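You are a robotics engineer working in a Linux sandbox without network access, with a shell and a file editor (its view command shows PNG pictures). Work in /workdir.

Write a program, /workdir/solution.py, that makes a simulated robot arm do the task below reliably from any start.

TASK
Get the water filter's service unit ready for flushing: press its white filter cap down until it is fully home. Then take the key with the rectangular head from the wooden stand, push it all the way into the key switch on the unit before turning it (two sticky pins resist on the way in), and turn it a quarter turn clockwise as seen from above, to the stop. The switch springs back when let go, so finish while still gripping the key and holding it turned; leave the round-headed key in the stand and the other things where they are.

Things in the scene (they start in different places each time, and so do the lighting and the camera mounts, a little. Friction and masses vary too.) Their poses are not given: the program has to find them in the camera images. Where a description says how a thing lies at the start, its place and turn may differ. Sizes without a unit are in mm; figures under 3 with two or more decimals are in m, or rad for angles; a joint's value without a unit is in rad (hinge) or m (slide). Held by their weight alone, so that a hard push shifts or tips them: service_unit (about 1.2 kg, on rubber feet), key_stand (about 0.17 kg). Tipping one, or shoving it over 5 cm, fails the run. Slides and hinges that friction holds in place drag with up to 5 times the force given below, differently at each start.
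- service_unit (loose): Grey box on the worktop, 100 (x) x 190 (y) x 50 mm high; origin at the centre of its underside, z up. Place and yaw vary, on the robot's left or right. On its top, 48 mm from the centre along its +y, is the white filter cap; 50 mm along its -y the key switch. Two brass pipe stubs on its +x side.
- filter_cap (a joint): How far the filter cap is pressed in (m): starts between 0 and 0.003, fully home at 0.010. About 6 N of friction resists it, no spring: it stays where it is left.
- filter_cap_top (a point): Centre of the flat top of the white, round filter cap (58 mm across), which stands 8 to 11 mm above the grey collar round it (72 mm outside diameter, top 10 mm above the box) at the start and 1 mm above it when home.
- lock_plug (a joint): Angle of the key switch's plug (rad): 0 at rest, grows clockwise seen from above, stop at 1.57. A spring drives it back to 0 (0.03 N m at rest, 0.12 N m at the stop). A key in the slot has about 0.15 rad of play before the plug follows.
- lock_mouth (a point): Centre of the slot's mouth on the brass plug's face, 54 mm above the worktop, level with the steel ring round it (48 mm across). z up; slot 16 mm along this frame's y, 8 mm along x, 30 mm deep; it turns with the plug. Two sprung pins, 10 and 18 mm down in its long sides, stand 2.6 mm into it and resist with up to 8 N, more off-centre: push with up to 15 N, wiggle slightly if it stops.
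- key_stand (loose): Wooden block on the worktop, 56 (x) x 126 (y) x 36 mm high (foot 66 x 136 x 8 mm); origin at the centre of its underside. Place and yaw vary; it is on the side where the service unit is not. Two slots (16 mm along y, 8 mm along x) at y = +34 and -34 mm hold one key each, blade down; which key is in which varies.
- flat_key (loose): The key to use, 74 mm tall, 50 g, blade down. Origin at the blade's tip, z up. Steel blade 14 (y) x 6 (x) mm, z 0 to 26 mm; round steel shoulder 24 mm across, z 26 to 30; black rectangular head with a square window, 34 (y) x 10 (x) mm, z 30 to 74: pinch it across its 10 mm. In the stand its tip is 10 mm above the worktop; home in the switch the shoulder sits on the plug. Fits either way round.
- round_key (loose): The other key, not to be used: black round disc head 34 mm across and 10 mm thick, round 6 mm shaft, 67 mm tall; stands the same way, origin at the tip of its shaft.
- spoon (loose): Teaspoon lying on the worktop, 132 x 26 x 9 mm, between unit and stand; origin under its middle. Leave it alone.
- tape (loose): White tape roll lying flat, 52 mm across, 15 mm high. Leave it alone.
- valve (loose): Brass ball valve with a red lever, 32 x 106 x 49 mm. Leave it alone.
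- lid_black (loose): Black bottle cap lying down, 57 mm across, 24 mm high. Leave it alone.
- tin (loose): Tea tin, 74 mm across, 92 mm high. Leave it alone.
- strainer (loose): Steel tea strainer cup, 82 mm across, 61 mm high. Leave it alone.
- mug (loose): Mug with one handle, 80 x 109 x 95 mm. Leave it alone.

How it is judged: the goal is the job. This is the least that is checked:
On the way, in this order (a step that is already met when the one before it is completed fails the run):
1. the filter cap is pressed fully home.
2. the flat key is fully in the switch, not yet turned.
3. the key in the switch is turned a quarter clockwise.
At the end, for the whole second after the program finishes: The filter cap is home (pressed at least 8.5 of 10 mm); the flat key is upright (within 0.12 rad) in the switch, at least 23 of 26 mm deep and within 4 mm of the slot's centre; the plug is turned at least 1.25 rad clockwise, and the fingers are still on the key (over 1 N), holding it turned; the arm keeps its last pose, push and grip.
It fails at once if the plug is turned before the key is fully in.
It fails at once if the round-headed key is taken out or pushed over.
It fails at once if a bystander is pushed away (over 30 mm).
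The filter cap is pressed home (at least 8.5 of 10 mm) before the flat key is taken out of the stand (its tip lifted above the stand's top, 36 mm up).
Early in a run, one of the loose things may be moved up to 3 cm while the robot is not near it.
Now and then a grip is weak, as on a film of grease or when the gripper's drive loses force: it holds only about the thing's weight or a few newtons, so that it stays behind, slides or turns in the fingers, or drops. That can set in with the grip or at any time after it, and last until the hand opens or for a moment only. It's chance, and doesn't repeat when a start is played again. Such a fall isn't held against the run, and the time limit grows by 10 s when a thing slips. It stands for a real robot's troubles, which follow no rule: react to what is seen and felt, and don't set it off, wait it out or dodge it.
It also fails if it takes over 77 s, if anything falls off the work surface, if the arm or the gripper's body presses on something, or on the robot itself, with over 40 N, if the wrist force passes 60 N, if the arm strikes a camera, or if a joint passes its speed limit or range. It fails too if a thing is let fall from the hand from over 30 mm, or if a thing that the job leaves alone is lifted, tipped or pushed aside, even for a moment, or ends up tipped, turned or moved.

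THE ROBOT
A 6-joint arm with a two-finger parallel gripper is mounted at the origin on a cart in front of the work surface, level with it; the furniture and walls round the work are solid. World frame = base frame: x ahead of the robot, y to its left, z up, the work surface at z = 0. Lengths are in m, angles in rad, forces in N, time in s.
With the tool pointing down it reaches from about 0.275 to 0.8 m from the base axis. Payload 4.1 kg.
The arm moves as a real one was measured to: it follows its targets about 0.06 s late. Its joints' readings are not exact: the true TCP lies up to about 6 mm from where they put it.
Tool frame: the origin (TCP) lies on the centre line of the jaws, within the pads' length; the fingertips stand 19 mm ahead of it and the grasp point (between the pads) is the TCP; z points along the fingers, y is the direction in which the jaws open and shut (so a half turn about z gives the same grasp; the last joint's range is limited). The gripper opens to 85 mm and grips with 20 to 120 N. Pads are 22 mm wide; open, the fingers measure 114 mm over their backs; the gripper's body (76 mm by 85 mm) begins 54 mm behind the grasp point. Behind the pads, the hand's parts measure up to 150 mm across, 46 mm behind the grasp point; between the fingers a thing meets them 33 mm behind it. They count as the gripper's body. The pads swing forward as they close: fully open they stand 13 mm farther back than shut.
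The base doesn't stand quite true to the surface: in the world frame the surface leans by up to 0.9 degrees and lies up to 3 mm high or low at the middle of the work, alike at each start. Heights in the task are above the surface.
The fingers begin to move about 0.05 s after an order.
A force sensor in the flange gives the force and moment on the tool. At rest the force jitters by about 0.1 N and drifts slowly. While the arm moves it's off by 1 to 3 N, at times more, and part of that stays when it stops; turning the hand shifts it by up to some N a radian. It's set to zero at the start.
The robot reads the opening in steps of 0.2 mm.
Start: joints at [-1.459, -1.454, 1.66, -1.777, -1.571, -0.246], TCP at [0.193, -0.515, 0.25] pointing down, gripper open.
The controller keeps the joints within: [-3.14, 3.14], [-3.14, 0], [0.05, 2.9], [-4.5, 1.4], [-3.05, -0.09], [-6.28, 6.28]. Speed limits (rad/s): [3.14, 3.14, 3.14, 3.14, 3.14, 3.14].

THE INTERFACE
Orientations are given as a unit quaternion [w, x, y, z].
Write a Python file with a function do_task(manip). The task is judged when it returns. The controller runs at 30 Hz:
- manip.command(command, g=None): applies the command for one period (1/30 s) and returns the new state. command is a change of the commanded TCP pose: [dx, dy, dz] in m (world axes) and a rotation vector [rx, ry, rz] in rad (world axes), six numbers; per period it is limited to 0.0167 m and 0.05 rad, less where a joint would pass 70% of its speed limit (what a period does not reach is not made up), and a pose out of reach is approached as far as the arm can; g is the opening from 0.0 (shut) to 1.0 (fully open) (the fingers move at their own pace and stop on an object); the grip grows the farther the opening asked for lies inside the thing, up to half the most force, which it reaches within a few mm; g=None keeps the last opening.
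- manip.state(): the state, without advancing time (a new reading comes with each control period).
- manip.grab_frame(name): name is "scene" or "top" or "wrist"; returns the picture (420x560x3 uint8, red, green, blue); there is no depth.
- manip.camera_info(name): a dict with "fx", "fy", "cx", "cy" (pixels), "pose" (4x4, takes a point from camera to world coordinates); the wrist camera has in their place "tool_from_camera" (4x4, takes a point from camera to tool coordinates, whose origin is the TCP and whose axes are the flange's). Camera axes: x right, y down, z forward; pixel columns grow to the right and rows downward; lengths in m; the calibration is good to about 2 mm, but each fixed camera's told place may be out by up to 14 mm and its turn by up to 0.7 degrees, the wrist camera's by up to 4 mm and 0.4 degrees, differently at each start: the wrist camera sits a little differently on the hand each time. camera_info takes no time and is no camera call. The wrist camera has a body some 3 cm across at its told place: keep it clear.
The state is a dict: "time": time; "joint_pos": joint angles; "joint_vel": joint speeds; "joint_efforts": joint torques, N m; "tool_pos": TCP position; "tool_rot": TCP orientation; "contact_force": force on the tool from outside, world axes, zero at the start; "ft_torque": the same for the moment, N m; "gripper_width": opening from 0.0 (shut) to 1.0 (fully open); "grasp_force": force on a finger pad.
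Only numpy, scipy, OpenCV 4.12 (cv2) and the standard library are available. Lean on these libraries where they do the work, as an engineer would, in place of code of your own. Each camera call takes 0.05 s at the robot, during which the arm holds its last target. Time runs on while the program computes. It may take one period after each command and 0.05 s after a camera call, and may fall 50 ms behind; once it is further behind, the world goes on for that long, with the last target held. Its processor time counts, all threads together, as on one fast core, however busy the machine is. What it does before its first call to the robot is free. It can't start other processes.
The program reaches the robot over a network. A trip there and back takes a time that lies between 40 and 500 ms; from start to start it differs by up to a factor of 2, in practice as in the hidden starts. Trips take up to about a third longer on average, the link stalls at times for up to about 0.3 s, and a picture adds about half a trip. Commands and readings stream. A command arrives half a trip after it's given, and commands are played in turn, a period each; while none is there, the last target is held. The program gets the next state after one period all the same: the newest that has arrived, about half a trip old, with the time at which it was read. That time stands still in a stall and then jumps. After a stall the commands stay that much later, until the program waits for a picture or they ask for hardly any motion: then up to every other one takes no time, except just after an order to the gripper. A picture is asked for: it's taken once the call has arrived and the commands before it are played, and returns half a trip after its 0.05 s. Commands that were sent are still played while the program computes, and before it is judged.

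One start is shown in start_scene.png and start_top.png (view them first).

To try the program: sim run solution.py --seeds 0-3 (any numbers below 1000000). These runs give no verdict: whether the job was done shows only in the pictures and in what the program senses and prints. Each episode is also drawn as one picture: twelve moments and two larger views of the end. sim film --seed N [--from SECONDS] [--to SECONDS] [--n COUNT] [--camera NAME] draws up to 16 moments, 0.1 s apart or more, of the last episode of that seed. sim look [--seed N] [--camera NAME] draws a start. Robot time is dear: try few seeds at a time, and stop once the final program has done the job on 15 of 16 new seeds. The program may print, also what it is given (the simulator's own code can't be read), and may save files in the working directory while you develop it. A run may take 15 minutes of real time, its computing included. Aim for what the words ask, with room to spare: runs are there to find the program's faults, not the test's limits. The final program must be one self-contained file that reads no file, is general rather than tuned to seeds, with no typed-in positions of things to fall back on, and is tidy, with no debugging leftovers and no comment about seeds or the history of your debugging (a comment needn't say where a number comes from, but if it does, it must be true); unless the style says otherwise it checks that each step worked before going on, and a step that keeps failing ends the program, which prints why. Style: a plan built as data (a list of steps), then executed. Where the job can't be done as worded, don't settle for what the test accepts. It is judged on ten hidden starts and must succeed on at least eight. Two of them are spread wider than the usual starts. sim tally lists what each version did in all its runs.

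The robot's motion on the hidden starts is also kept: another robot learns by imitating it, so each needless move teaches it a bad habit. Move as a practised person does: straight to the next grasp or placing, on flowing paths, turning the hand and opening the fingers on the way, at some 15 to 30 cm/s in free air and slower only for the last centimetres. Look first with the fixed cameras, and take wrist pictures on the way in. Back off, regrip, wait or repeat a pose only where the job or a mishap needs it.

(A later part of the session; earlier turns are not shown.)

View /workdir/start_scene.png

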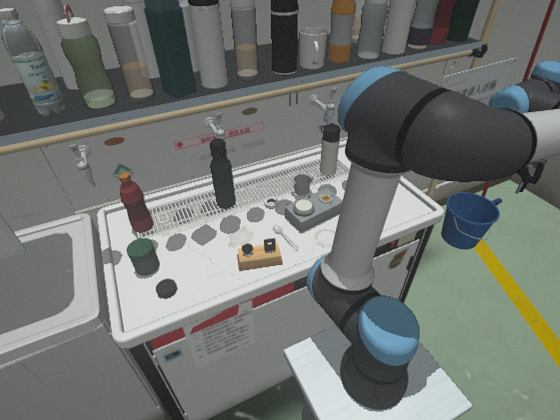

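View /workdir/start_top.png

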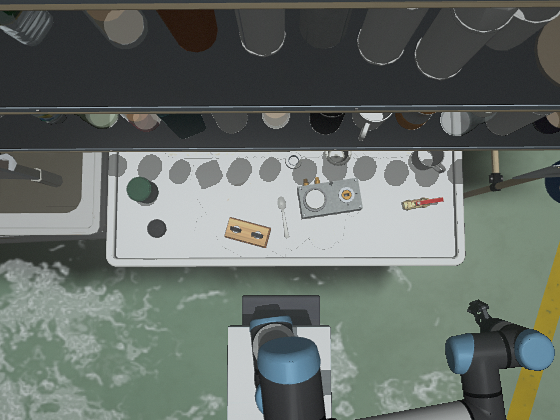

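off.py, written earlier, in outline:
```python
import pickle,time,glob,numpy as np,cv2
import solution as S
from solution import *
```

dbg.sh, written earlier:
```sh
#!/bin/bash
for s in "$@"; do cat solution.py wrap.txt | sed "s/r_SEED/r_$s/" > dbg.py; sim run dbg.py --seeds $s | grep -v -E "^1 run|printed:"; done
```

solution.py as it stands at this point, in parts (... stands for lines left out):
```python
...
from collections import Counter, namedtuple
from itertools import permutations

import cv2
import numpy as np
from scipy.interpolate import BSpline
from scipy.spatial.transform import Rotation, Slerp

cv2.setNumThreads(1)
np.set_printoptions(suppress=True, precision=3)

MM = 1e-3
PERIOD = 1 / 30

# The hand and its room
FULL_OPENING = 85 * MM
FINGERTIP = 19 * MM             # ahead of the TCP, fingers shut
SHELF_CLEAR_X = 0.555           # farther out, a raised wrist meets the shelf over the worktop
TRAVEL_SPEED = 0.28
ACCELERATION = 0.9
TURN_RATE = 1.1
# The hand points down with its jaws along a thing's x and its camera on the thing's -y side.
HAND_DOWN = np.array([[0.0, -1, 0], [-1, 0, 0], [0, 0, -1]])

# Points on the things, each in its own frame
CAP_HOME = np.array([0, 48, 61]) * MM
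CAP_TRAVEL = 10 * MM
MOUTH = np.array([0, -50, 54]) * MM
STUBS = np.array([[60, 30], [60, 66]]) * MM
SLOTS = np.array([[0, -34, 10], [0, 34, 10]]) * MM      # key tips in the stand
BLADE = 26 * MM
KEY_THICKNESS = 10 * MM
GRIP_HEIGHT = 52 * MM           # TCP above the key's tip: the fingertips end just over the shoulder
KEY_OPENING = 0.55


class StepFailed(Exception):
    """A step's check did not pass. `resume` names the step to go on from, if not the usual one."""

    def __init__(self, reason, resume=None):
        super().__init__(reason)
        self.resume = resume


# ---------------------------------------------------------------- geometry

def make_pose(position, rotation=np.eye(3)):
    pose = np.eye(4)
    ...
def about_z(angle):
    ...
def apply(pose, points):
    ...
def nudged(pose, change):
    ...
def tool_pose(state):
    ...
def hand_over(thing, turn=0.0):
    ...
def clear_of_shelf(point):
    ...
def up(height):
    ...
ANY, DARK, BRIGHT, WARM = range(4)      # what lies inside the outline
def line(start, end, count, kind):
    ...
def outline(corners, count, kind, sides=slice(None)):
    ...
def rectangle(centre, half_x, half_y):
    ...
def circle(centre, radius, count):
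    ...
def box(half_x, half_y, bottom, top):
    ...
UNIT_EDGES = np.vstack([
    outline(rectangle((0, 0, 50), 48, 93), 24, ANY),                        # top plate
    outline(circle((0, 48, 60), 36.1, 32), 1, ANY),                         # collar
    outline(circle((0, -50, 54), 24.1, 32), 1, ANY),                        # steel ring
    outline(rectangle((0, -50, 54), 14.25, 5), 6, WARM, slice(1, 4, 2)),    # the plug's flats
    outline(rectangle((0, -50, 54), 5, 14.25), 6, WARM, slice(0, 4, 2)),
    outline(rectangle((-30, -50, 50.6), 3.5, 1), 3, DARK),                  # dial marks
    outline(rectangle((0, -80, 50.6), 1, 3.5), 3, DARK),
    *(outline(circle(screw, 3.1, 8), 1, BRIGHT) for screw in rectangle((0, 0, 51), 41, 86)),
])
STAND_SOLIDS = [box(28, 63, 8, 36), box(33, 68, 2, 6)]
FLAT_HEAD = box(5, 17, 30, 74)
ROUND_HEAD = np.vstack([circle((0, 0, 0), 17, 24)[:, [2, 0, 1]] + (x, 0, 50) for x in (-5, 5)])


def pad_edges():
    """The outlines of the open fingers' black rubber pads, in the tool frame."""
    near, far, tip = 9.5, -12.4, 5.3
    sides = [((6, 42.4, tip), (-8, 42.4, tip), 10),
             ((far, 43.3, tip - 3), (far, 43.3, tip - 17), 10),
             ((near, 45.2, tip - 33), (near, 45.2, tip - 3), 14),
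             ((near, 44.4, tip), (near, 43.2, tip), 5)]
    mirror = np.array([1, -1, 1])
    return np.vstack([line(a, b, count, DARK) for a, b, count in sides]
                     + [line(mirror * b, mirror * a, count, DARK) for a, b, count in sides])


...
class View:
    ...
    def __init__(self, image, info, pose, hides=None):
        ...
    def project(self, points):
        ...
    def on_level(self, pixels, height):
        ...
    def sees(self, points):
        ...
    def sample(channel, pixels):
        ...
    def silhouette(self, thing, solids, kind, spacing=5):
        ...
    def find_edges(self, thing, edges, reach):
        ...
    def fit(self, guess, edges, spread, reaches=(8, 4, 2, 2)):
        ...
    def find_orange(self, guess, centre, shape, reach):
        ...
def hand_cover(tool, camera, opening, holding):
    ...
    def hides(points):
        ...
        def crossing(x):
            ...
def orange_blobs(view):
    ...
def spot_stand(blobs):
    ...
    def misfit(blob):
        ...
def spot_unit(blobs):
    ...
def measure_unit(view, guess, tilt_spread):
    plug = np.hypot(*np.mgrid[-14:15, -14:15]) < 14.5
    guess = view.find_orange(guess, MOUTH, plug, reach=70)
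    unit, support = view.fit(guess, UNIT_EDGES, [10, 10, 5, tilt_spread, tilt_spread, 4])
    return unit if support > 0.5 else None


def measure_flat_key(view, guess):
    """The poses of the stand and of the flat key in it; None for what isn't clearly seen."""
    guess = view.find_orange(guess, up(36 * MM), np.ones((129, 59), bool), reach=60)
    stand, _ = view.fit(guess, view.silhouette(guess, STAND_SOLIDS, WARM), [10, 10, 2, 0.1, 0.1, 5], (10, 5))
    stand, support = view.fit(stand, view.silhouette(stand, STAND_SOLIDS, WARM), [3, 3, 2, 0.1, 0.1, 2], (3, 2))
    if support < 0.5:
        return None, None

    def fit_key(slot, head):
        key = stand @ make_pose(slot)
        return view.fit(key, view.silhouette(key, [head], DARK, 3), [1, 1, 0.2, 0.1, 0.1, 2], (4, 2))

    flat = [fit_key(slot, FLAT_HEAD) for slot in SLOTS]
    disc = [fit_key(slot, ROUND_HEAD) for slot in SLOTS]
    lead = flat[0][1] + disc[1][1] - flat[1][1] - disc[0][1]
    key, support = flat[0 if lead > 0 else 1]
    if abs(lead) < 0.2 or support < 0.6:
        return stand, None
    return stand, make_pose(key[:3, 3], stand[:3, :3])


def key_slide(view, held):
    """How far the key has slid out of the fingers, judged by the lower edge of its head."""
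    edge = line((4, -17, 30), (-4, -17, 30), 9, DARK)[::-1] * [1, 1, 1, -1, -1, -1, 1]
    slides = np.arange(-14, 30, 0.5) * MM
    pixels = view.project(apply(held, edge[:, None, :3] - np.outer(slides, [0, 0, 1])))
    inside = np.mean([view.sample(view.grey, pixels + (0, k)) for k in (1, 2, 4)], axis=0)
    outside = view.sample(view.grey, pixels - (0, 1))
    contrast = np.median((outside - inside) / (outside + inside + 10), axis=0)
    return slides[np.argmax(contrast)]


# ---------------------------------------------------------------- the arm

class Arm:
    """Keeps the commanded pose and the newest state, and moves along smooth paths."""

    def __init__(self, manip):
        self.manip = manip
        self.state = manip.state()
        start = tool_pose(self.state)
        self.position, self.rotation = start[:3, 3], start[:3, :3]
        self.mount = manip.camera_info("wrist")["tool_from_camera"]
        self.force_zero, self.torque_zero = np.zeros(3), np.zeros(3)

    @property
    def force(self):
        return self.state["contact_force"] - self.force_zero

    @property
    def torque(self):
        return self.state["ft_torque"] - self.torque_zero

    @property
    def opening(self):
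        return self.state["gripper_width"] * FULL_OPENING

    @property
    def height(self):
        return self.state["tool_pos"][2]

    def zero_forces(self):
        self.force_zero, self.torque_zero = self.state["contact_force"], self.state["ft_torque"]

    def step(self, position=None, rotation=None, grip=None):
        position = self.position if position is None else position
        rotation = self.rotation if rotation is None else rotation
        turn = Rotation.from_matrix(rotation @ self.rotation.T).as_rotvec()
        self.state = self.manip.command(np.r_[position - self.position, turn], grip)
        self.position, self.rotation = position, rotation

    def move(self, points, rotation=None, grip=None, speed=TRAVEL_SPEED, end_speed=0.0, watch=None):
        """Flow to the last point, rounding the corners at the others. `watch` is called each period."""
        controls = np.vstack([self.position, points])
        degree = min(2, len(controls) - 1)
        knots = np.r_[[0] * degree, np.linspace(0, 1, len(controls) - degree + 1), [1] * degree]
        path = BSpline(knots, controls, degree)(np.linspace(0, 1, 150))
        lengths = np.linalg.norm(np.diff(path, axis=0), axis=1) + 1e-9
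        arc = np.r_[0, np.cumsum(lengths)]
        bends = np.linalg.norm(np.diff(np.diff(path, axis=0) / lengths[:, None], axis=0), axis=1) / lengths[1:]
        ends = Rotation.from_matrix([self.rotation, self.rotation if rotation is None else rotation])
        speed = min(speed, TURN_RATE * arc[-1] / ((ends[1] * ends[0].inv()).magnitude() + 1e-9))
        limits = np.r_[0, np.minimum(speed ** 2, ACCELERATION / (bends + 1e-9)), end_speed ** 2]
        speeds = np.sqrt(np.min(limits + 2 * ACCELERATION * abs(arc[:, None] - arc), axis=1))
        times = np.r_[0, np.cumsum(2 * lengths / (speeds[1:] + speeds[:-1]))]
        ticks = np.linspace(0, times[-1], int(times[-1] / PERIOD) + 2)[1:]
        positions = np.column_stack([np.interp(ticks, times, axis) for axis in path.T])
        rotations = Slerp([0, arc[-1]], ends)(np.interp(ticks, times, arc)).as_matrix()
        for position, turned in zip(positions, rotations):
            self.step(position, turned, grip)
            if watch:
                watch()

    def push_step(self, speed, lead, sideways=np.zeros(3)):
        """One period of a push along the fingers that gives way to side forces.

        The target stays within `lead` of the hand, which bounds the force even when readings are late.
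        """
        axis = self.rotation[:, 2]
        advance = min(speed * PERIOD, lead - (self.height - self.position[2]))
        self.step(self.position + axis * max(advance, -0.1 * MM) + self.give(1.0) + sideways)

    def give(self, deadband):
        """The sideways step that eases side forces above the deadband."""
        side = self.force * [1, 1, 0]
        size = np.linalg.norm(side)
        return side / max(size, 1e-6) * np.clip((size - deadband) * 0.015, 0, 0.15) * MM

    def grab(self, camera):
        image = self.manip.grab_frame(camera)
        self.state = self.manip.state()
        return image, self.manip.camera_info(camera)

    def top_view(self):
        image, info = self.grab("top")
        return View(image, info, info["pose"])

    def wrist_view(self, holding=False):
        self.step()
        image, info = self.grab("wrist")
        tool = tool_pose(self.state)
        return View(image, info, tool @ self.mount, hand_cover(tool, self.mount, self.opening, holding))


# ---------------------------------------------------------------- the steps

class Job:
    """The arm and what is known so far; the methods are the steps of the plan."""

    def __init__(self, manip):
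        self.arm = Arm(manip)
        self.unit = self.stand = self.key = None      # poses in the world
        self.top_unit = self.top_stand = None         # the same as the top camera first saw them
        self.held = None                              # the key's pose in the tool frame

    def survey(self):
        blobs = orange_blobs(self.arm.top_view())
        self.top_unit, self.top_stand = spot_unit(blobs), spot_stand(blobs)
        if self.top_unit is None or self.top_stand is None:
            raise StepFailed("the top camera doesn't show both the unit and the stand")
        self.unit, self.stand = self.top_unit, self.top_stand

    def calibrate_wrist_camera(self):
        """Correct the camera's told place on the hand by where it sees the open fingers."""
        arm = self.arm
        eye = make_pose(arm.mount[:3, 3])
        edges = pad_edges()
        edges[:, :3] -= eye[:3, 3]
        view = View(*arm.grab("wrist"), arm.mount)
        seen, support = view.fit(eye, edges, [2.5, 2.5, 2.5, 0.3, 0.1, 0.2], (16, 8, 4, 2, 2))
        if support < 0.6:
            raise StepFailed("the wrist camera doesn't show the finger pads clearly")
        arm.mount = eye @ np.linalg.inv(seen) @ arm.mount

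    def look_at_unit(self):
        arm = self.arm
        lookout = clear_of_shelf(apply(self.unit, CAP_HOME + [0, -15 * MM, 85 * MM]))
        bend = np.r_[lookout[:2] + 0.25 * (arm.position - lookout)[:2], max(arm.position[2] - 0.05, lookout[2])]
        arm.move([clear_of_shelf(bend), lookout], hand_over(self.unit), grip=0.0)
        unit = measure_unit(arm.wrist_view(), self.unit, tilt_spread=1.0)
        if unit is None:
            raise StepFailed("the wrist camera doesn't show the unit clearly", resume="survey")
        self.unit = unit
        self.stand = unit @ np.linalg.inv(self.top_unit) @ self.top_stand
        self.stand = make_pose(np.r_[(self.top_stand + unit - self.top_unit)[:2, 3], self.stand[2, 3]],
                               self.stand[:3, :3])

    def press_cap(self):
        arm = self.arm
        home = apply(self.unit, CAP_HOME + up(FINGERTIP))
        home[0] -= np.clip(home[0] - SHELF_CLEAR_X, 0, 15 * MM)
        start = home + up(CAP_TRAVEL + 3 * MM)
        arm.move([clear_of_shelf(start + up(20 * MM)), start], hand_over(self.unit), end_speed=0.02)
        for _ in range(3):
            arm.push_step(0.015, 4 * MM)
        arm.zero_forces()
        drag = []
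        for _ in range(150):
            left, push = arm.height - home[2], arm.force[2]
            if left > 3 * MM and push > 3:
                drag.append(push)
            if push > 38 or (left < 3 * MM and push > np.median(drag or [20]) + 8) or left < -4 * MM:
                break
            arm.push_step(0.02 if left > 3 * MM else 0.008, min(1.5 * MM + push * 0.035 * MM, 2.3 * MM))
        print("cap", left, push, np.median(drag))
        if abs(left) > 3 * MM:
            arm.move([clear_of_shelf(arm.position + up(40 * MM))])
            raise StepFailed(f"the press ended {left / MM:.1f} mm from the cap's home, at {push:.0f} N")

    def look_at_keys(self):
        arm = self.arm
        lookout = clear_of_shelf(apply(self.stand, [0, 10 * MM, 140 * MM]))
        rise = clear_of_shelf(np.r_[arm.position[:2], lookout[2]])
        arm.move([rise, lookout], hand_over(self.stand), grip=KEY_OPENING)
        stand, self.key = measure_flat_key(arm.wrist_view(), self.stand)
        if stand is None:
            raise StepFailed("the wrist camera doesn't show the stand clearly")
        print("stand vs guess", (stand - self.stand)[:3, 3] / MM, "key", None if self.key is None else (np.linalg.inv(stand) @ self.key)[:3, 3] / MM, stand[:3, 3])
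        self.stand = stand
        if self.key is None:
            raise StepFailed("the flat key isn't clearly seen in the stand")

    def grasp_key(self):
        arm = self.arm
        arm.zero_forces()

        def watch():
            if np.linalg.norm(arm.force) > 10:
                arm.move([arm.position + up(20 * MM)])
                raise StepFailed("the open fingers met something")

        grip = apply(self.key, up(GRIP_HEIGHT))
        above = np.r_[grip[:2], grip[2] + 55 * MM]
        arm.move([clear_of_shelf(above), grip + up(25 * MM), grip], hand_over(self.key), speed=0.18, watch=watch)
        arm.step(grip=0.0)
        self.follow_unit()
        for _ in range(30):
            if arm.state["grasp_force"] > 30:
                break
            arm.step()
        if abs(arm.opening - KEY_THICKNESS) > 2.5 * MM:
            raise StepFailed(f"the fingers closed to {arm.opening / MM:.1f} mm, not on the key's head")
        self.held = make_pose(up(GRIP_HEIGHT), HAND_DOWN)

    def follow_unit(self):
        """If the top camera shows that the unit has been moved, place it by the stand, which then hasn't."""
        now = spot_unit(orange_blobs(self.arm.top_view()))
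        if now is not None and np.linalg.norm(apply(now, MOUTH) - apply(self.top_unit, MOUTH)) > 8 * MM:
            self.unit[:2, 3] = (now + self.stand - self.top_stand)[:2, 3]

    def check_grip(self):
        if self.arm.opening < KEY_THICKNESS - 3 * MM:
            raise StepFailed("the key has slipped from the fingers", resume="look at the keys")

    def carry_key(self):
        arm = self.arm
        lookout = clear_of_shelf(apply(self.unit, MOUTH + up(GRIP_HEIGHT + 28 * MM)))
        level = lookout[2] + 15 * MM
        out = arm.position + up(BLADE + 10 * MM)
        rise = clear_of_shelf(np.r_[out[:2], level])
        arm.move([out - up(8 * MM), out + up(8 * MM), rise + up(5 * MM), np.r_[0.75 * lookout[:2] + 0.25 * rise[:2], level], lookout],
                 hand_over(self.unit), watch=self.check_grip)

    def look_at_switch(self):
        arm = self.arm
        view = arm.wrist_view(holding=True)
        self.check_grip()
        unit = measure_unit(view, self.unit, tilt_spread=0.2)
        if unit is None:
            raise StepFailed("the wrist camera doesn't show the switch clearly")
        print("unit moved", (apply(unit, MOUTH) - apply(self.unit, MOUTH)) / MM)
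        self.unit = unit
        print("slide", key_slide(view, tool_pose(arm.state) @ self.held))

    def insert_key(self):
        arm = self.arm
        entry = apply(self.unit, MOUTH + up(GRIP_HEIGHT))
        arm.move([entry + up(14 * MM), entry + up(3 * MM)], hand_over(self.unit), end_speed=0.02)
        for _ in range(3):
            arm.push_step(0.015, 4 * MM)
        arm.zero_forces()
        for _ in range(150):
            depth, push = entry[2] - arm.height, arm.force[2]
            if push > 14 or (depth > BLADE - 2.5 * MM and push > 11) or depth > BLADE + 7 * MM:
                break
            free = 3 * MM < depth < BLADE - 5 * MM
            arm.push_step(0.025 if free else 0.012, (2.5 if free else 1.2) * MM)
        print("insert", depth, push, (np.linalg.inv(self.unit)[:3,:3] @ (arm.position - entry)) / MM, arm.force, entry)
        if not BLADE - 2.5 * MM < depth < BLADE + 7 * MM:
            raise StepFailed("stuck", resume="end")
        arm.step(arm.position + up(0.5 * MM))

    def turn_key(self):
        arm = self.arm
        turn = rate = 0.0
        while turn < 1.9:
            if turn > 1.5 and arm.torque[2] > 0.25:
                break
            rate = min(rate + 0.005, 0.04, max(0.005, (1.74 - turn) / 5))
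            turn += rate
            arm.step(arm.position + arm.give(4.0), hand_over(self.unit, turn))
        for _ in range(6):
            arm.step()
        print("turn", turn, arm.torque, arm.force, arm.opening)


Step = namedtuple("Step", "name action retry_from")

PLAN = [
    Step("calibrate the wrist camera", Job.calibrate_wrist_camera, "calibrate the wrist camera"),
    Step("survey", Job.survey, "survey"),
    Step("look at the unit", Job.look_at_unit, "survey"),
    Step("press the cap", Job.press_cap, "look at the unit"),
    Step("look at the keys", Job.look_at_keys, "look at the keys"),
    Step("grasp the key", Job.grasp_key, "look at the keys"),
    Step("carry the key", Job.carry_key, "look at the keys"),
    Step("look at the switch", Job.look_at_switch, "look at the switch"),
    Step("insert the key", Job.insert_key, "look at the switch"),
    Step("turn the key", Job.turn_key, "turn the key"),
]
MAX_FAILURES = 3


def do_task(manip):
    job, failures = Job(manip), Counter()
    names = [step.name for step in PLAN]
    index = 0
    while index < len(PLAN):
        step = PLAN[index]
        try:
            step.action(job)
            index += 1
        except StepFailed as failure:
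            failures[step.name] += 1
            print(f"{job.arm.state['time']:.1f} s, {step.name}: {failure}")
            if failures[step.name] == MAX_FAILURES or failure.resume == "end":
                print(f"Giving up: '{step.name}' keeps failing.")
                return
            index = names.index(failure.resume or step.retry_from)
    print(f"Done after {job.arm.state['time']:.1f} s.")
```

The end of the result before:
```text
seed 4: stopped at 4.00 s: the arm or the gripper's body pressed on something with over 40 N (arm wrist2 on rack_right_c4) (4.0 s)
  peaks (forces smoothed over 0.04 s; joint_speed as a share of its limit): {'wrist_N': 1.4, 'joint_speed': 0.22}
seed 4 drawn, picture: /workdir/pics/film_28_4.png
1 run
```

```bash
cd /workdir; cat solution.py > dbg.py; cat >> dbg.py <<'E'

def do_task(m):
    arm=Arm(m);f=open("/workdir/d/shelf.txt","w")
    arm.move([[.5,-.3,.2],[.555,-.02,.1],[.555,-.02,.07]],HAND_DOWN,grip=1.)
    for x in(.60,.588,.58):
        arm.move([[x,-.02,arm.position[2]]])
        for k in range(8):arm.step(arm.position+[0,0,.0002])
        E=[]
        while arm.position[2]<.14:
            arm.step(arm.position+[0,0,.0002]);E.append(arm.state["joint_efforts"][1:4])
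            e=arm.position-arm.state["tool_pos"];print(x,arm.state["tool_pos"].round(4),e*1e3,E[-1],file=f,flush=True)
            if len(E)>8 and abs(E[-1]-np.median(E[-9:-3],axis=0)).max()>2.5:break
        print(x,arm.state["tool_pos"].round(4),e*1e3)
        arm.move([arm.position-[0,0,.004]])
E
sim run dbg.py --seeds 4; awk 'NR%12==0' d/shelf.txt; tail -5 d/shelf.txt
```

```text
seed 4: ran (16.57 s)
  peaks (forces smoothed over 0.04 s; joint_speed as a share of its limit): {'wrist_N': 1.39, 'joint_speed': 0.21}
  printed:
    0.6 [ 0.6   -0.02   0.116] [ 0.294 -0.086  1.02 ]
    0.588 [ 0.588 -0.02   0.12 ] [ 0.213 -0.082  0.852]
    0.58 [ 0.58  -0.02   0.128] [ 0.244 -0.068  0.932]
seed 4 drawn, picture: /workdir/pics/film_29_4.png
1 run
0.6 [ 0.6   -0.02   0.073] [0.004 0.006 0.598] [-37.038 -19.163  -2.513]
0.6 [ 0.6   -0.02   0.076] [0.003 0.009 0.629] [-36.97  -19.228  -2.51 ]
0.6 [ 0.6   -0.02   0.078] [0.004 0.017 0.62 ] [-36.899 -19.298  -2.518]
0.6 [ 0.6   -0.02   0.081] [0.003 0.01  0.622] [-36.842 -19.373  -2.508]
0.6 [ 0.6   -0.02   0.083] [0.002 0.02  0.612] [-36.773 -19.437  -2.511]
0.6 [ 0.6   -0.02   0.085] [-0.     0.025  0.607] [-36.709 -19.51   -2.514]
0.6 [ 0.6   -0.02   0.088] [0.028 0.014 0.632] [-36.643 -19.575  -2.512]
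0.6 [ 0.6  -0.02  0.09] [-0.005 -0.018  0.603] [-36.569 -19.639  -2.517]
0.6 [ 0.6   -0.02   0.093] [0.002 0.02  0.596] [-36.514 -19.704  -2.515]
0.6 [ 0.6   -0.02   0.095] [0.018 0.009 0.633] [-36.451 -19.776  -2.515]
0.6 [ 0.6   -0.02   0.097] [0.019 0.012 0.63 ] [-36.389 -19.834  -2.515]
0.6 [ 0.6  -0.02  0.1 ] [0.006 0.005 0.622] [-36.323 -19.905  -2.514]
0.6 [ 0.6   -0.02   0.102] [ 0.027 -0.012  0.635] [-36.266 -19.969  -2.512]
0.6 [ 0.6   -0.02   0.105] [0.018 0.033 0.629] [-36.197 -20.035  -2.511]
0.6 [ 0.6   -0.02   0.107] [ 0.01  -0.01   0.632] [-36.139 -20.095  -2.515]
0.6 [ 0.6   -0.02   0.109] [-0.001  0.025  0.614] [-36.086 -20.152  -2.507]
0.6 [ 0.6   -0.02   0.112] [0.006 0.019 0.625] [-36.016 -20.216  -2.511]
0.6 [ 0.6   -0.02   0.114] [0.021 0.029 0.628] [-35.965 -20.271  -2.509]
0.6 [ 0.6   -0.02   0.116] [ 0.294 -0.086  1.02 ] [-39.091 -23.507  -3.139]
0.588 [ 0.588 -0.02   0.117] [ 0.025 -0.008  0.632] [-34.711 -20.222  -2.517]
0.588 [ 0.588 -0.02   0.119] [ 0.034 -0.005  0.626] [-34.646 -20.283  -2.512]
0.58 [ 0.58  -0.02   0.119] [0.023 0.007 0.621] [-33.837 -20.225  -2.517]
0.58 [ 0.58  -0.02   0.121] [0.012 0.001 0.591] [-33.781 -20.281  -2.517]
0.58 [ 0.58  -0.02   0.124] [0.025 0.003 0.626] [-33.716 -20.337  -2.515]
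0.58 [ 0.58  -0.02   0.126] [0.019 0.002 0.62 ] [-33.657 -20.411  -2.509]
0.58 [ 0.58  -0.02   0.127] [ 0.043 -0.009  0.64 ] [-33.776 -20.677  -2.563]
0.58 [ 0.58  -0.02   0.127] [ 0.05  -0.021  0.64 ] [-34.21  -21.304  -2.663]
0.58 [ 0.58  -0.02   0.128] [ 0.114 -0.031  0.735] [-34.678 -21.981  -2.772]
0.58 [ 0.58  -0.02   0.128] [ 0.171 -0.034  0.803] [-35.108 -22.648  -2.867]
0.58 [ 0.58  -0.02   0.128] [ 0.244 -0.068  0.932] [-35.558 -23.347  -2.973]
```

```bash
cd /workdir; cp solution.py v1.py; python3 - <<'E'
s=open("solution.py").read()
s=s.replace("\nnp.set_printoptions(suppress=True, precision=3)","")
s=s.replace("SHELF_CLEAR_X = 0.555           # farther out, a raised wrist meets the shelf over the worktop",
"SHELF_CLEAR_X = 0.56            # a little farther out, a raised wrist meets the shelf over the worktop")
s=s.replace("TURN_RATE = 1.1\n","TURN_RATE = 1.1\nSMOOTHING = 5                   # periods over which a change of acceleration is spread\n")
s=s.replace('''GRIP_HEIGHT = 52 * MM           # TCP above the key's tip: the fingertips end just over the shoulder
KEY_OPENING = 0.55
''','''GRIP_HEIGHT = 54 * MM           # TCP above the key's tip: the fingertips end 5 mm over the shoulder
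KEY_OPENING = 0.55
FIRM_GRIP = 20                  # N on a pad
QUARTER_TURN = np.pi / 2 + 0.15     # the hand's turn: the plug's travel and the key's play
# Offsets from the slot's centre to try in turn, should the key land on the plug's face
AIMS = np.array([[0, 0, 0], [0, 3, 0], [0, -3, 0], [2, 0, 0], [-2, 0, 0], [0, 6.5, 0], [0, -6.5, 0]]) * MM
''')
s=s.replace('''`resume` names the step to go on from, if not the usual one."""

    def __init__(self, reason, resume=None):
        super().__init__(reason)
        self.resume = resume''','''`remedy` names what to do about it, if not the step's usual one."""

    def __init__(self, reason, remedy=None):
        super().__init__(reason)
        self.remedy = remedy''')
s=s.replace("9.5, -12.4, 5.3","9.5, -12.4, 4.2")
s=s.replace("[box(28, 63, 8, 36), box(33, 68, 2, 6)]","[box(27.9, 62.9, 8, 36), box(32.8, 67.8, 2, 6)]")
s=s.replace('''    edge = line((4, -17, 30), (-4, -17, 30), 9, DARK)[::-1] * [1, 1, 1, -1, -1, -1, 1]
''','''    edge = line((-4, -16, 30), (4, -16, 30), 9, DARK)
''').replace("np.arange(-14, 30, 0.5)","np.arange(-10, 30, 0.5)")
a=s.index("    def step(self");b=s.index("    def give(")
s=s[:a]+'''    def step(self, position=None, rotation=None, grip=None):
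        position = self.position if position is None else position
        rotation = self.rotation if rotation is None else rotation
        self.stride = position - self.position
        turn = Rotation.from_matrix(rotation @ self.rotation.T).as_rotvec()
        self.state = self.manip.command(np.r_[self.stride, turn], grip)
        self.position, self.rotation = position, rotation

    def brake(self):
        while np.linalg.norm(self.stride) > 1.5 * MM:
            self.step(self.position + 0.5 * self.stride)

    def move(self, points, rotation=None, grip=None, speed=TRAVEL_SPEED, end_speed=0.0, watch=None):
        """Flow to the last point, rounding the corners at the others. `watch` is called each period."""
        controls = np.vstack([self.position, points])
        degree = min(2, len(controls) - 1)
        knots = np.r_[[0] * degree, np.linspace(0, 1, len(controls) - degree + 1), [1] * degree]
        path = BSpline(knots, controls, degree)(np.linspace(0, 1, 150))
        strides = np.diff(path, axis=0)
        lengths = np.linalg.norm(strides, axis=1) + 1e-9
        arc = np.r_[0, np.cumsum(lengths)]

        # The hand turns while it travels sideways, hardly while it rises or sinks.
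        turning = np.linalg.norm(strides * [1, 1, 0.1], axis=1) + 1e-9
        turned = np.r_[0, np.cumsum(turning)] / turning.sum()
        ends = Rotation.from_matrix([self.rotation, self.rotation if rotation is None else rotation])
        speed = min(speed, TURN_RATE * turning.sum() / ((ends[1] * ends[0].inv()).magnitude() + 1e-9))

        bends = np.linalg.norm(np.diff(strides / lengths[:, None], axis=0), axis=1) / lengths[1:]
        limits = np.r_[0, np.minimum(speed ** 2, ACCELERATION / (bends + 1e-9)), end_speed ** 2]
        speeds = np.sqrt(np.min(limits + 2 * ACCELERATION * abs(arc[:, None] - arc), axis=1))
        times = np.r_[0, np.cumsum(2 * lengths / (speeds[1:] + speeds[:-1]))]
        ticks = PERIOD * np.arange(2 - SMOOTHING, times[-1] / PERIOD + (1 if end_speed else SMOOTHING))
        travelled = np.convolve(np.interp(ticks, times, arc), np.ones(SMOOTHING) / SMOOTHING, "valid")
        if end_speed:
            travelled = np.r_[travelled, np.arange(arc[-1], travelled[-1], -end_speed * PERIOD)[::-1]]

        positions = np.column_stack([np.interp(travelled, arc, axis) for axis in path.T])
        rotations = Slerp([0, 1], ends)(np.interp(travelled, arc, turned).clip(0, 1)).as_matrix()
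        for position, orientation in zip(positions, rotations):
            self.step(position, orientation, grip)
            if watch:
                watch()

    def push_step(self, speed, lead, sideways=0.0):
        """One period of a push along the fingers that gives way to side forces.

        The target stays within `lead` of the hand, which bounds the force even when readings are late.
        """
        advance = min(speed * PERIOD, lead - (self.height - self.position[2]))
        self.step(self.position + self.rotation[:, 2] * max(advance, 0) + self.give(1.0) + sideways)

    def ease_off(self):
        """Take most of the force out of a push."""
        self.step(np.r_[self.position[:2], self.height])

    def open_hand(self):
        for _ in range(30):
            self.step(grip=KEY_OPENING)
            if self.opening > 28 * MM:
                break

'''+s[b:]
s=s.replace("        self.mount = manip","        self.stride = np.zeros(3)\n        self.mount = manip")
s=s.replace('''    @property
    def height''','''    @property
    def grips_firmly(self):
        return self.state["grasp_force"] > FIRM_GRIP

    @property
    def height''')
a=s.index("class Job:")
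s=s[:a]+'''class Job:
    """The arm and what is known so far; the methods are the plan's steps and remedies."""

    def __init__(self, manip):
        self.arm = Arm(manip)
        self.unit = self.stand = self.key = None    # poses in the world
        self.top_unit = self.top_stand = None       # the same as the top camera first saw them
        self.stand_back = np.zeros(3)               # added to a viewpoint after a poor picture
        self.cap_drag = []                          # forces felt while the cap slid
        self.slide = 0.0                            # how far the key has slid out of the fingers
        self.misses = 0                             # times the key has landed beside the slot

    # Finding things

    def calibrate_wrist_camera(self):
        """Correct the camera's told place on the hand by where it sees the open fingers."""
        arm = self.arm
        eye = make_pose(arm.mount[:3, 3])
        edges = pad_edges()
        edges[:, :3] -= eye[:3, 3]
        view = View(*arm.grab("wrist"), arm.mount)
        seen, support = view.fit(eye, edges, [2.5, 2.5, 2.5, 0.3, 0.1, 0.2], (16, 8, 4, 2, 2))
        if support < 0.6:
            raise StepFailed("the wrist camera doesn't show the finger pads clearly")
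        arm.mount = eye @ np.linalg.inv(seen) @ arm.mount

    def survey(self):
        blobs = orange_blobs(self.arm.top_view())
        self.top_unit, self.top_stand = spot_unit(blobs), spot_stand(blobs)
        if self.top_unit is None or self.top_stand is None:
            raise StepFailed("the top camera doesn't show both the unit and the stand")
        self.unit, self.stand = self.top_unit, self.top_stand

    def viewpoint(self, thing, point):
        return clear_of_shelf(apply(thing, point + self.stand_back))

    def look_at_unit(self):
        arm = self.arm
        lookout = self.viewpoint(self.unit, CAP_HOME + [0, -20 * MM, 85 * MM])
        arm.move([lookout], hand_over(self.unit), grip=0.0)
        unit = measure_unit(arm.wrist_view(), self.unit, tilt_spread=1.0)
        if unit is None:
            raise StepFailed("the wrist camera doesn't show the unit clearly")
        self.unit, self.stand_back = unit, np.zeros(3)
        # The stand is on the same surface, so it shares the unit's height and lean.
        self.stand = unit @ np.linalg.inv(self.top_unit) @ self.top_stand
        self.stand[:2, 3] = self.top_stand[:2, 3]

    def look_at_keys(self):
        arm = self.arm
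        lookout = self.viewpoint(self.stand, np.array([0, 10, 140]) * MM)
        rise = clear_of_shelf(np.r_[arm.position[:2], lookout[2]])
        arm.move([rise, lookout], hand_over(self.stand), grip=KEY_OPENING)
        stand, self.key = measure_flat_key(arm.wrist_view(), self.stand)
        if stand is None:
            raise StepFailed("the wrist camera doesn't show the stand clearly")
        print("DBG stand", ((stand - self.stand)[:3, 3] / MM).round(1), None if self.key is None else ((np.linalg.inv(stand) @ self.key)[:3, 3] / MM).round(1), stand[:3, 3].round(3))
        self.stand = stand
        if self.key is None:
            raise StepFailed("the flat key isn't clearly seen in the stand")
        self.stand_back = np.zeros(3)

    def follow_unit(self):
        """If the top camera shows that the unit has been moved, place it by the stand, which then hasn't."""
        now = spot_unit(orange_blobs(self.arm.top_view()))
        if now is not None and np.linalg.norm(apply(now, MOUTH) - apply(self.top_unit, MOUTH)) > 8 * MM:
            self.unit[:2, 3] = (now + self.stand - self.top_stand)[:2, 3]

    def look_at_switch(self):
        view = self.arm.wrist_view(holding=True)
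        self.check_holding()
        unit = measure_unit(view, self.unit, tilt_spread=0.2)
        if unit is None:
            raise StepFailed("the wrist camera doesn't show the switch clearly")
        slide = key_slide(view, tool_pose(self.arm.state))
        print("DBG unit", ((unit - self.unit)[:3, 3] / MM).round(1), "slide", round(slide / MM, 1))
        self.unit, self.stand_back = unit, np.zeros(3)
        self.slide = slide if slide > 4 * MM else 0.0

    # The cap

    def press_cap(self):
        """Press with the shut fingers until the force rises clearly above the cap's sliding friction."""
        arm = self.arm
        home = apply(self.unit, CAP_HOME + up(FINGERTIP))
        start = home + up(CAP_TRAVEL + 3 * MM)
        arm.move([clear_of_shelf(start + up(20 * MM)), start + up(8 * MM), start], hand_over(self.unit),
                 end_speed=0.04)
        arm.zero_forces()
        for _ in range(180):
            left, push = arm.height - home[2], arm.force[2]
            near_home = left < 2.5 * MM
            if push > 3 and not near_home:
                self.cap_drag.append(push)
            if push > 38 or left < -3 * MM or near_home and push > np.median(self.cap_drag or [0]) + 9:
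                break
            arm.push_step(0.008 if near_home else 0.02, min(1.6 + 0.035 * push, 2.3) * MM)
        print("DBG cap", round(left / MM, 1), round(push), round(np.median(self.cap_drag)))
        if not self.cap_drag or abs(left) > 2.5 * MM or push < 9:
            raise StepFailed(f"the press ended {left / MM:.1f} mm from the cap's home, at {push:.0f} N")

    # The key

    def grasp_key(self):
        arm = self.arm
        arm.zero_forces()

        def watch():
            if np.linalg.norm(arm.force) > 10:
                raise StepFailed("the open fingers met something")

        grip = apply(self.key, up(GRIP_HEIGHT))
        arm.move([clear_of_shelf(grip + up(48 * MM)), grip + up(34 * MM), grip], hand_over(self.key),
                 speed=0.2, watch=watch)
        arm.step(grip=0.0)
        self.follow_unit()
        self.close_on_key()

    def close_on_key(self):
        arm = self.arm
        for _ in range(20):
            arm.step(grip=0.0)
            if arm.grips_firmly and abs(arm.opening - KEY_THICKNESS) < 2 * MM:
                self.slide, self.misses = 0.0, 0
                return
        raise StepFailed(f"the fingers closed to {arm.opening / MM:.1f} mm with "
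                         f"{arm.state['grasp_force']:.0f} N, not firmly on the key's head")

    def check_holding(self):
        if self.arm.opening < KEY_THICKNESS / 2:
            raise StepFailed("the key has slipped from the fingers", "fetch the key again")

    def carry_key(self):
        """Draw the key straight out of the stand and take it over the round key and the cap to the switch."""
        arm = self.arm
        start = arm.position
        lookout = self.viewpoint(self.unit, MOUTH + up(GRIP_HEIGHT + 30 * MM))
        out = start + up(BLADE + 14 * MM)
        high = clear_of_shelf(np.r_[start[:2], lookout[2] + 15 * MM])
        near = np.r_[lookout[:2] + 0.25 * (high - lookout)[:2], high[2]]

        def watch():
            self.check_holding()
            if not arm.grips_firmly and np.linalg.norm((arm.position + arm.stride - start)[:2]) < 0.5 * MM:
                raise StepFailed("the grip has gone weak over the stand", "set the key back")

        arm.move([out - up(10 * MM), out, clear_of_shelf(out + up(8 * MM)), high, near, lookout],
                 hand_over(self.unit), watch=watch)

    def entry(self):
        """Where the TCP is when the key's tip is in the mouth of the slot."""
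        return apply(self.unit, MOUTH + up(GRIP_HEIGHT + self.slide) + AIMS[self.misses % len(AIMS)])

    def depth(self):
        return self.entry()[2] - self.arm.height

    def enter_slot(self):
        arm = self.arm
        start = self.entry() + up(3 * MM + 0.2 * self.slide)
        if arm.position[2] > start[2] + 10 * MM:
            arm.move([clear_of_shelf(start + up(10 * MM)), start + up(4 * MM), start], hand_over(self.unit),
                     end_speed=0.03)
        else:
            arm.move([start])
        arm.zero_forces()
        for _ in range(90):
            self.check_holding()
            if self.depth() > 3 * MM + 0.2 * self.slide:
                return
            if arm.force[2] > 10:
                break
            arm.push_step(0.015, 1.4 * MM)
        raise StepFailed("the key has landed beside the slot")

    def push_key_home(self):
        """Push past the pins, wiggling if they stick, until the shoulder sits on the plug."""
        arm = self.arm
        stuck = 0
        for _ in range(240):
            depth, push = self.depth(), arm.force[2]
            if (depth > BLADE - 2.5 * MM and push > 12) or depth > BLADE + 8 * MM + self.slide or stuck > 30:
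                break
            if push > 10:
                stuck += 1
                arm.push_step(0.008, 0.8 * MM, self.unit[:3, 0] * 0.2 * MM * np.cos(stuck * np.pi / 4))
            elif depth < BLADE - 5 * MM:
                arm.push_step(0.025, 2.3 * MM)
            else:
                arm.push_step(0.012, 1.2 * MM)
        print("DBG insert", round(depth / MM, 1), round(push), stuck, (self.unit[:3, :3].T @ (arm.position - self.entry()) / MM).round(1), self.entry().round(3))
        arm.ease_off()
        if abs(depth - BLADE) < 2.5 * MM and push > 12 and arm.grips_firmly and not self.slide:
            return
        # The key may have moved in the fingers, so the hand's height alone doesn't tell how deep it is.
        view = arm.wrist_view(holding=True)
        self.check_holding()
        self.slide = key_slide(view, tool_pose(arm.state))
        if self.depth() < 6 * MM:
            raise StepFailed("the key has landed beside the slot", "aim a little aside")
        raise StepFailed(f"the key is about {self.depth() / MM:.0f} mm in, but stuck or not held as it was")

    def turn_key(self):
        """Turn until the torque rises clearly above the spring's."""
        arm = self.arm
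        turn = rate = 0.0
        spring = []
        while turn < QUARTER_TURN + 0.25:
            if not arm.grips_firmly or arm.opening > KEY_THICKNESS + 2 * MM:
                raise StepFailed("the grip has gone weak")
            if turn < QUARTER_TURN:
                spring.append(arm.torque[2])
            elif arm.torque[2] > np.median(spring[-10:]) + 0.1:
                print("DBG turn", round(turn, 2), np.median(spring[-10:]).round(2), arm.force.round(1))
                return
            rate = min(rate + 0.005, 0.04, max(0.006, (QUARTER_TURN + 0.04 - turn) / 5))
            turn += rate
            arm.step(arm.position + arm.give(3.0), hand_over(self.unit, turn))
        raise StepFailed("the switch's stop wasn't felt")

    def check_hold(self):
        """See the last commands out, and make sure that the key is still held against the spring."""
        arm = self.arm
        for _ in range(4):
            arm.step()
        if not arm.grips_firmly or arm.opening > KEY_THICKNESS + 2 * MM or arm.torque[2] < 0.08:
            raise StepFailed("the key isn't held turned")

    # Remedies

    def widen_view(self):
        self.stand_back = self.stand_back + np.array([0, 20, 25]) * MM

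    def widen_view_of_switch(self):
        self.widen_view()
        self.arm.move([self.viewpoint(self.unit, MOUTH + up(GRIP_HEIGHT + 30 * MM))])

    def back_off(self):
        self.arm.move([self.arm.position + up(20 * MM)])

    def let_go(self):
        self.arm.open_hand()
        self.back_off()

    def set_key_back(self):
        """Lower the key into its slot in the stand again and let go of it."""
        arm = self.arm
        grip = apply(self.key, up(GRIP_HEIGHT))
        for _ in range(90):
            if arm.height < grip[2] + 2 * MM or arm.force[2] > 8:
                break
            arm.push_step(0.03, 2.3 * MM)
        arm.ease_off()
        arm.open_hand()
        arm.move([grip])

    def aim_aside(self):
        self.arm.move([np.r_[self.arm.position[:2], self.entry()[2] + 3 * MM + 0.2 * self.slide]])
        self.misses += 1

    def regrip_in_switch(self):
        """Turn back if need be, leave the key standing in the switch and take it afresh."""
        arm = self.arm
        depth = BLADE if self.depth() > BLADE - 5 * MM else self.depth()
        ends = Rotation.from_matrix([arm.rotation, hand_over(self.unit)])
        count = int((ends[1] * ends[0].inv()).magnitude() / 0.028)
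        shares = (1 - np.cos(np.linspace(0, np.pi, count + 1)[1:])) / 2
        for share in shares:
            arm.step(arm.position + arm.give(3.0), Slerp([0, 1], ends)(share).as_matrix())
        arm.open_hand()
        arm.move([apply(self.unit, MOUTH + up(GRIP_HEIGHT - depth + 1 * MM))], hand_over(self.unit))
        arm.zero_forces()
        self.slide, self.misses = 0.0, 0
        self.close_on_key()


# ---------------------------------------------------------------- the plan

Step = namedtuple("Step", "name action remedy tries", defaults=[None, 3])
Remedy = namedtuple("Remedy", "action resume", defaults=[None])     # resume: by default the step that failed

PLAN = [
    Step("calibrate the wrist camera", Job.calibrate_wrist_camera),
    Step("survey the worktop", Job.survey),
    Step("look at the unit", Job.look_at_unit, "look from farther off"),
    Step("press the cap", Job.press_cap, "back off the cap"),
    Step("look at the keys", Job.look_at_keys, "look from farther off"),
    Step("grasp the key", Job.grasp_key, "let go and look again", tries=4),
    Step("carry the key", Job.carry_key, "fetch the key again", tries=4),
    Step("look at the switch", Job.look_at_switch, "look at the switch from farther off"),
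    Step("enter the slot", Job.enter_slot, "aim a little aside", tries=len(AIMS)),
    Step("push the key home", Job.push_key_home, "regrip in the switch", tries=6),
    Step("turn the key", Job.turn_key, "regrip in the switch"),
    Step("hold the key", Job.check_hold, "regrip in the switch"),
]

REMEDIES = {
    "look from farther off": Remedy(Job.widen_view),
    "look at the switch from farther off": Remedy(Job.widen_view_of_switch),
    "back off the cap": Remedy(Job.back_off, "look at the unit"),
    "let go and look again": Remedy(Job.let_go, "look at the keys"),
    "set the key back": Remedy(Job.set_key_back, "grasp the key"),
    "fetch the key again": Remedy(lambda job: None, "look at the keys"),
    "aim a little aside": Remedy(Job.aim_aside, "enter the slot"),
    "regrip in the switch": Remedy(Job.regrip_in_switch, "push the key home"),
}


def do_task(manip):
    job, failures = Job(manip), Counter()
    names = [step.name for step in PLAN]
    index, remedy = 0, None
    while index < len(PLAN):
        step = PLAN[index]
        try:
            if remedy:
                remedy.action(job)
                index, remedy = names.index(remedy.resume or step.name), None
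            else:
                step.action(job)
                index += 1
        except StepFailed as failure:
            job.arm.brake()
            failures[step.name] += 1
            print(f"{job.arm.state['time']:.1f} s, {step.name}: {failure}")
            if failures[step.name] >= step.tries:
                print(f"Giving up: '{step.name}' keeps failing.")
                return
            remedy = REMEDIES.get(failure.remedy or step.remedy)
    print(f"Done after {job.arm.state['time']:.1f} s.")
'''
s=s.replace('def key_slide(view, held):','def key_slide(view, tool):').replace("    slides = np.arange(-10","    held = tool @ make_pose(up(GRIP_HEIGHT), HAND_DOWN)\n    slides = np.arange(-10")
s=s.replace("    return unit if support > 0.5","    print('DBG support', round(support, 2))\n    return unit if support > 0.5").replace("    if abs(lead) < 0.2","    print('DBG keys', round(lead, 2), round(support, 2))\n    if abs(lead) < 0.2")
open("solution.py","w").write(s)
E
./dbg.sh 0 2 7 8 10 12 | grep -v drawn
```

```bash
cd /workdir; mkdir -p looks; for s in $(seq 200 259); do sim look --seed $s --camera top >/dev/null; mv pics/look_$s.png looks/; done; python3 - <<'E'
from off import *
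i=pickle.load(open("d/p0_0.pk","rb"))["top"][1];U=[]
for s in range(200,260):
    im=cv2.imread(f"looks/look_{s}.png")[...,::-1].copy();b=orange_blobs(View(im,i,i["pose"]));u,t=spot_unit(b),spot_stand(b)
    if u is None or t is None:print(s,u is None,t is None,im.shape,[(np.round(x[0],3),round(x[1],3),round(x[2],3)) for x in b]);continue
    U.append([*apply(u,MOUTH)[:2],np.arctan2(u[1,0],u[0,0]),*t[:2,3],np.arctan2(t[1,0],t[0,0]),len(b)])
print(np.min(U,0),np.max(U,0))
E
```

```text
seed 0: ran (16.51 s)
  peaks (forces smoothed over 0.04 s; joint_speed as a share of its limit): {'wrist_N': 29.62, 'joint_speed': 0.38}
    DBG support 0.95
    DBG cap -0.1 22 11
    DBG keys 0.45 0.89
    DBG stand [-6.   8.  -0.1] [  0.1 -34.2   9.8] [0.57  0.209 0.002]
    DBG support 0.89
    DBG unit [ 2.4 -4.4 -0. ] slide 0.5
    DBG insert 26.2 13 0 [ -0.6   0.  -27.3] [ 0.464 -0.146  0.106]
    DBG turn 1.81 0.22 [-0.8 -4.   4.8]
    Done after 15.2 s.
seed 2: ran (18.14 s)
  peaks (forces smoothed over 0.04 s; joint_speed as a share of its limit): {'wrist_N': 26.57, 'joint_speed': 0.38}
    DBG support 0.98
    DBG cap 0.2 22 12
    DBG keys -0.66 0.94
    DBG stand [-11.    2.1   0.6] [-0.1 34.   9.9] [0.531 0.268 0.002]
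    DBG support 0.98
    DBG unit [2.8 2.3 0.2] slide 0.0
    DBG insert 26.9 13 1 [ -0.2  -0.  -27.9] [ 0.531 -0.328  0.106]
    DBG turn 1.82 0.14 [-0.5 -0.8  2. ]
    Done after 16.8 s.
seed 7: ran (19.3 s)
  peaks (forces smoothed over 0.04 s; joint_speed as a share of its limit): {'wrist_N': 29.33, 'joint_speed': 0.38}
    DBG support 0.93
    DBG cap -0.3 22 9
    DBG keys 0.58 1.0
    DBG stand [-1.8  0.3  1.1] [ -0.  -34.1   9.9] [ 0.49  -0.195 -0.003]
    DBG support 0.85
    DBG unit [-4.1  3.   0.3] slide 1.0
    DBG insert 27.1 15 1 [ -0.4  -0.1 -28.2] [0.494 0.182 0.11 ]
    DBG turn 1.82 0.16 [-0.9 -3.2  1.5]
    Done after 17.9 s.
seed 8: ran (16.61 s)
  peaks (forces smoothed over 0.04 s; joint_speed as a share of its limit): {'wrist_N': 27.7, 'joint_speed': 0.38}
    DBG support 0.98
    DBG cap -0.0 22 11
    DBG keys 0.68 0.98
    DBG stand [ 0.8 13.7 -0.9] [  0.1 -34.    9.8] [0.445 0.157 0.   ]
    DBG support 0.94
    DBG unit [-0.   0.3  0.1] slide 1.0
    DBG insert 26.5 13 0 [ -0.5  -0.1 -27.6] [ 0.563 -0.217  0.107]
    DBG turn 1.82 0.23 [1.3 3.4 1.8]
    Done after 15.3 s.
seed 10: ran (16.81 s)
  peaks (forces smoothed over 0.04 s; joint_speed as a share of its limit): {'wrist_N': 27.26, 'joint_speed': 0.38}
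    DBG support 0.94
    DBG cap -0.3 22 12
    DBG keys -0.57 0.89
    DBG stand [ 1.9  0.5 -0.4] [-0.  33.5  9.9] [0.453 0.153 0.   ]
    DBG support 0.97
    DBG unit [ 2.6 -2.8  0.1] slide 0.5
    DBG insert 26.5 12 0 [ -0.3   0.  -27.6] [ 0.497 -0.289  0.106]
    DBG turn 1.81 0.1 [ 2.9 -1.7  2. ]
    Done after 15.5 s.
seed 12: ran (18.55 s)
  peaks (forces smoothed over 0.04 s; joint_speed as a share of its limit): {'wrist_N': 29.68, 'joint_speed': 0.38}
    DBG support 0.97
    DBG cap -0.1 23 11
    DBG keys 0.81 0.97
    DBG stand [ 3.3 -9.  -1.1] [ -0.1 -34.3   9.9] [ 0.5   -0.082 -0.001]
    DBG support 0.94
    DBG unit [-9.5 -1.2 -0.1] slide 0.0
    DBG insert 26.7 16 1 [ -0.5  -0.1 -27.7] [0.456 0.228 0.109]
    DBG turn 1.81 0.12 [ 1.4 -2.3  4.4]
    Done after 17.2 s.
```

```text
mv: cannot stat 'pics/look_200.png': No such file or directory
mv: cannot stat 'pics/look_201.png': No such file or directory
mv: cannot stat 'pics/look_202.png': No such file or directory
mv: cannot stat 'pics/look_203.png': No such file or directory
mv: cannot stat 'pics/look_204.png': No such file or directory
mv: cannot stat 'pics/look_205.png': No such file or directory
mv: cannot stat 'pics/look_206.png': No such file or directory
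mv: cannot stat 'pics/look_207.png': No such file or directory
mv: cannot stat 'pics/look_208.png': No such file or directory
mv: cannot stat 'pics/look_209.png': No such file or directory
mv: cannot stat 'pics/look_210.png': No such file or directory
mv: cannot stat 'pics/look_211.png': No such file or directory
mv: cannot stat 'pics/look_212.png': No such file or directory
mv: cannot stat 'pics/look_213.png': No such file or directory
mv: cannot stat 'pics/look_214.png': No such file or directory
mv: cannot stat 'pics/look_215.png': No such file or directory
mv: cannot stat 'pics/look_216.png': No such file or directory
mv: cannot stat 'pics/look_217.png': No such file or directory
mv: cannot stat 'pics/look_218.png': No such file or directory
mv: cannot stat 'pics/look_219.png': No such file or directory
mv: cannot stat 'pics/look_220.png': No such file or directory
mv: cannot stat 'pics/look_221.png': No such file or directory
mv: cannot stat 'pics/look_222.png': No such file or directory
mv: cannot stat 'pics/look_223.png': No such file or directory
mv: cannot stat 'pics/look_224.png': No such file or directory
mv: cannot stat 'pics/look_225.png': No such file or directory
mv: cannot stat 'pics/look_226.png': No such file or directory
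mv: cannot stat 'pics/look_227.png': No such file or directory
mv: cannot stat 'pics/look_228.png': No such file or directory
mv: cannot stat 'pics/look_229.png': No such file or directory
mv: cannot stat 'pics/look_230.png': No such file or directory
mv: cannot stat 'pics/look_231.png': No such file or directory
mv: cannot stat 'pics/look_232.png': No such file or directory
mv: cannot stat 'pics/look_233.png': No such file or directory
mv: cannot stat 'pics/look_234.png': No such file or directory
mv: cannot stat 'pics/look_235.png': No such file or directory
mv: cannot stat 'pics/look_236.png': No such file or directory
mv: cannot stat 'pics/look_237.png': No such file or directory
mv: cannot stat 'pics/look_238.png': No such file or directory
mv: cannot stat 'pics/look_239.png': No such file or directory
mv: cannot stat 'pics/look_240.png': No such file or directory
mv: cannot stat 'pics/look_241.png': No such file or directory
mv: cannot stat 'pics/look_242.png': No such file or directory
mv: cannot stat 'pics/look_243.png': No such file or directory
mv: cannot stat 'pics/look_244.png': No such file or directory
mv: cannot stat 'pics/look_245.png': No such file or directory
mv: cannot stat 'pics/look_246.png': No such file or directory
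mv: cannot stat 'pics/look_247.png': No such file or directory
mv: cannot stat 'pics/look_248.png': No such file or directory
mv: cannot stat 'pics/look_249.png': No such file or directory
mv: cannot stat 'pics/look_250.png': No such file or directory
mv: cannot stat 'pics/look_251.png': No such file or directory
mv: cannot stat 'pics/look_252.png': No such file or directory
mv: cannot stat 'pics/look_253.png': No such file or directory
mv: cannot stat 'pics/look_254.png': No such file or directory
mv: cannot stat 'pics/look_255.png': No such file or directory
mv: cannot stat 'pics/look_256.png': No such file or directory
mv: cannot stat 'pics/look_257.png': No such file or directory
mv: cannot stat 'pics/look_258.png': No such file or directory
mv: cannot stat 'pics/look_259.png': No such file or directory
[ WARN:0@0.557] global loadsave.cpp:275 findDecoder imread_('looks/look_200.png'): can't open/read file: check file path/integrity
Traceback (most recent call last):
  File "<stdin>", line 4, in <module>
TypeError: 'NoneType' object is not subscriptable
```

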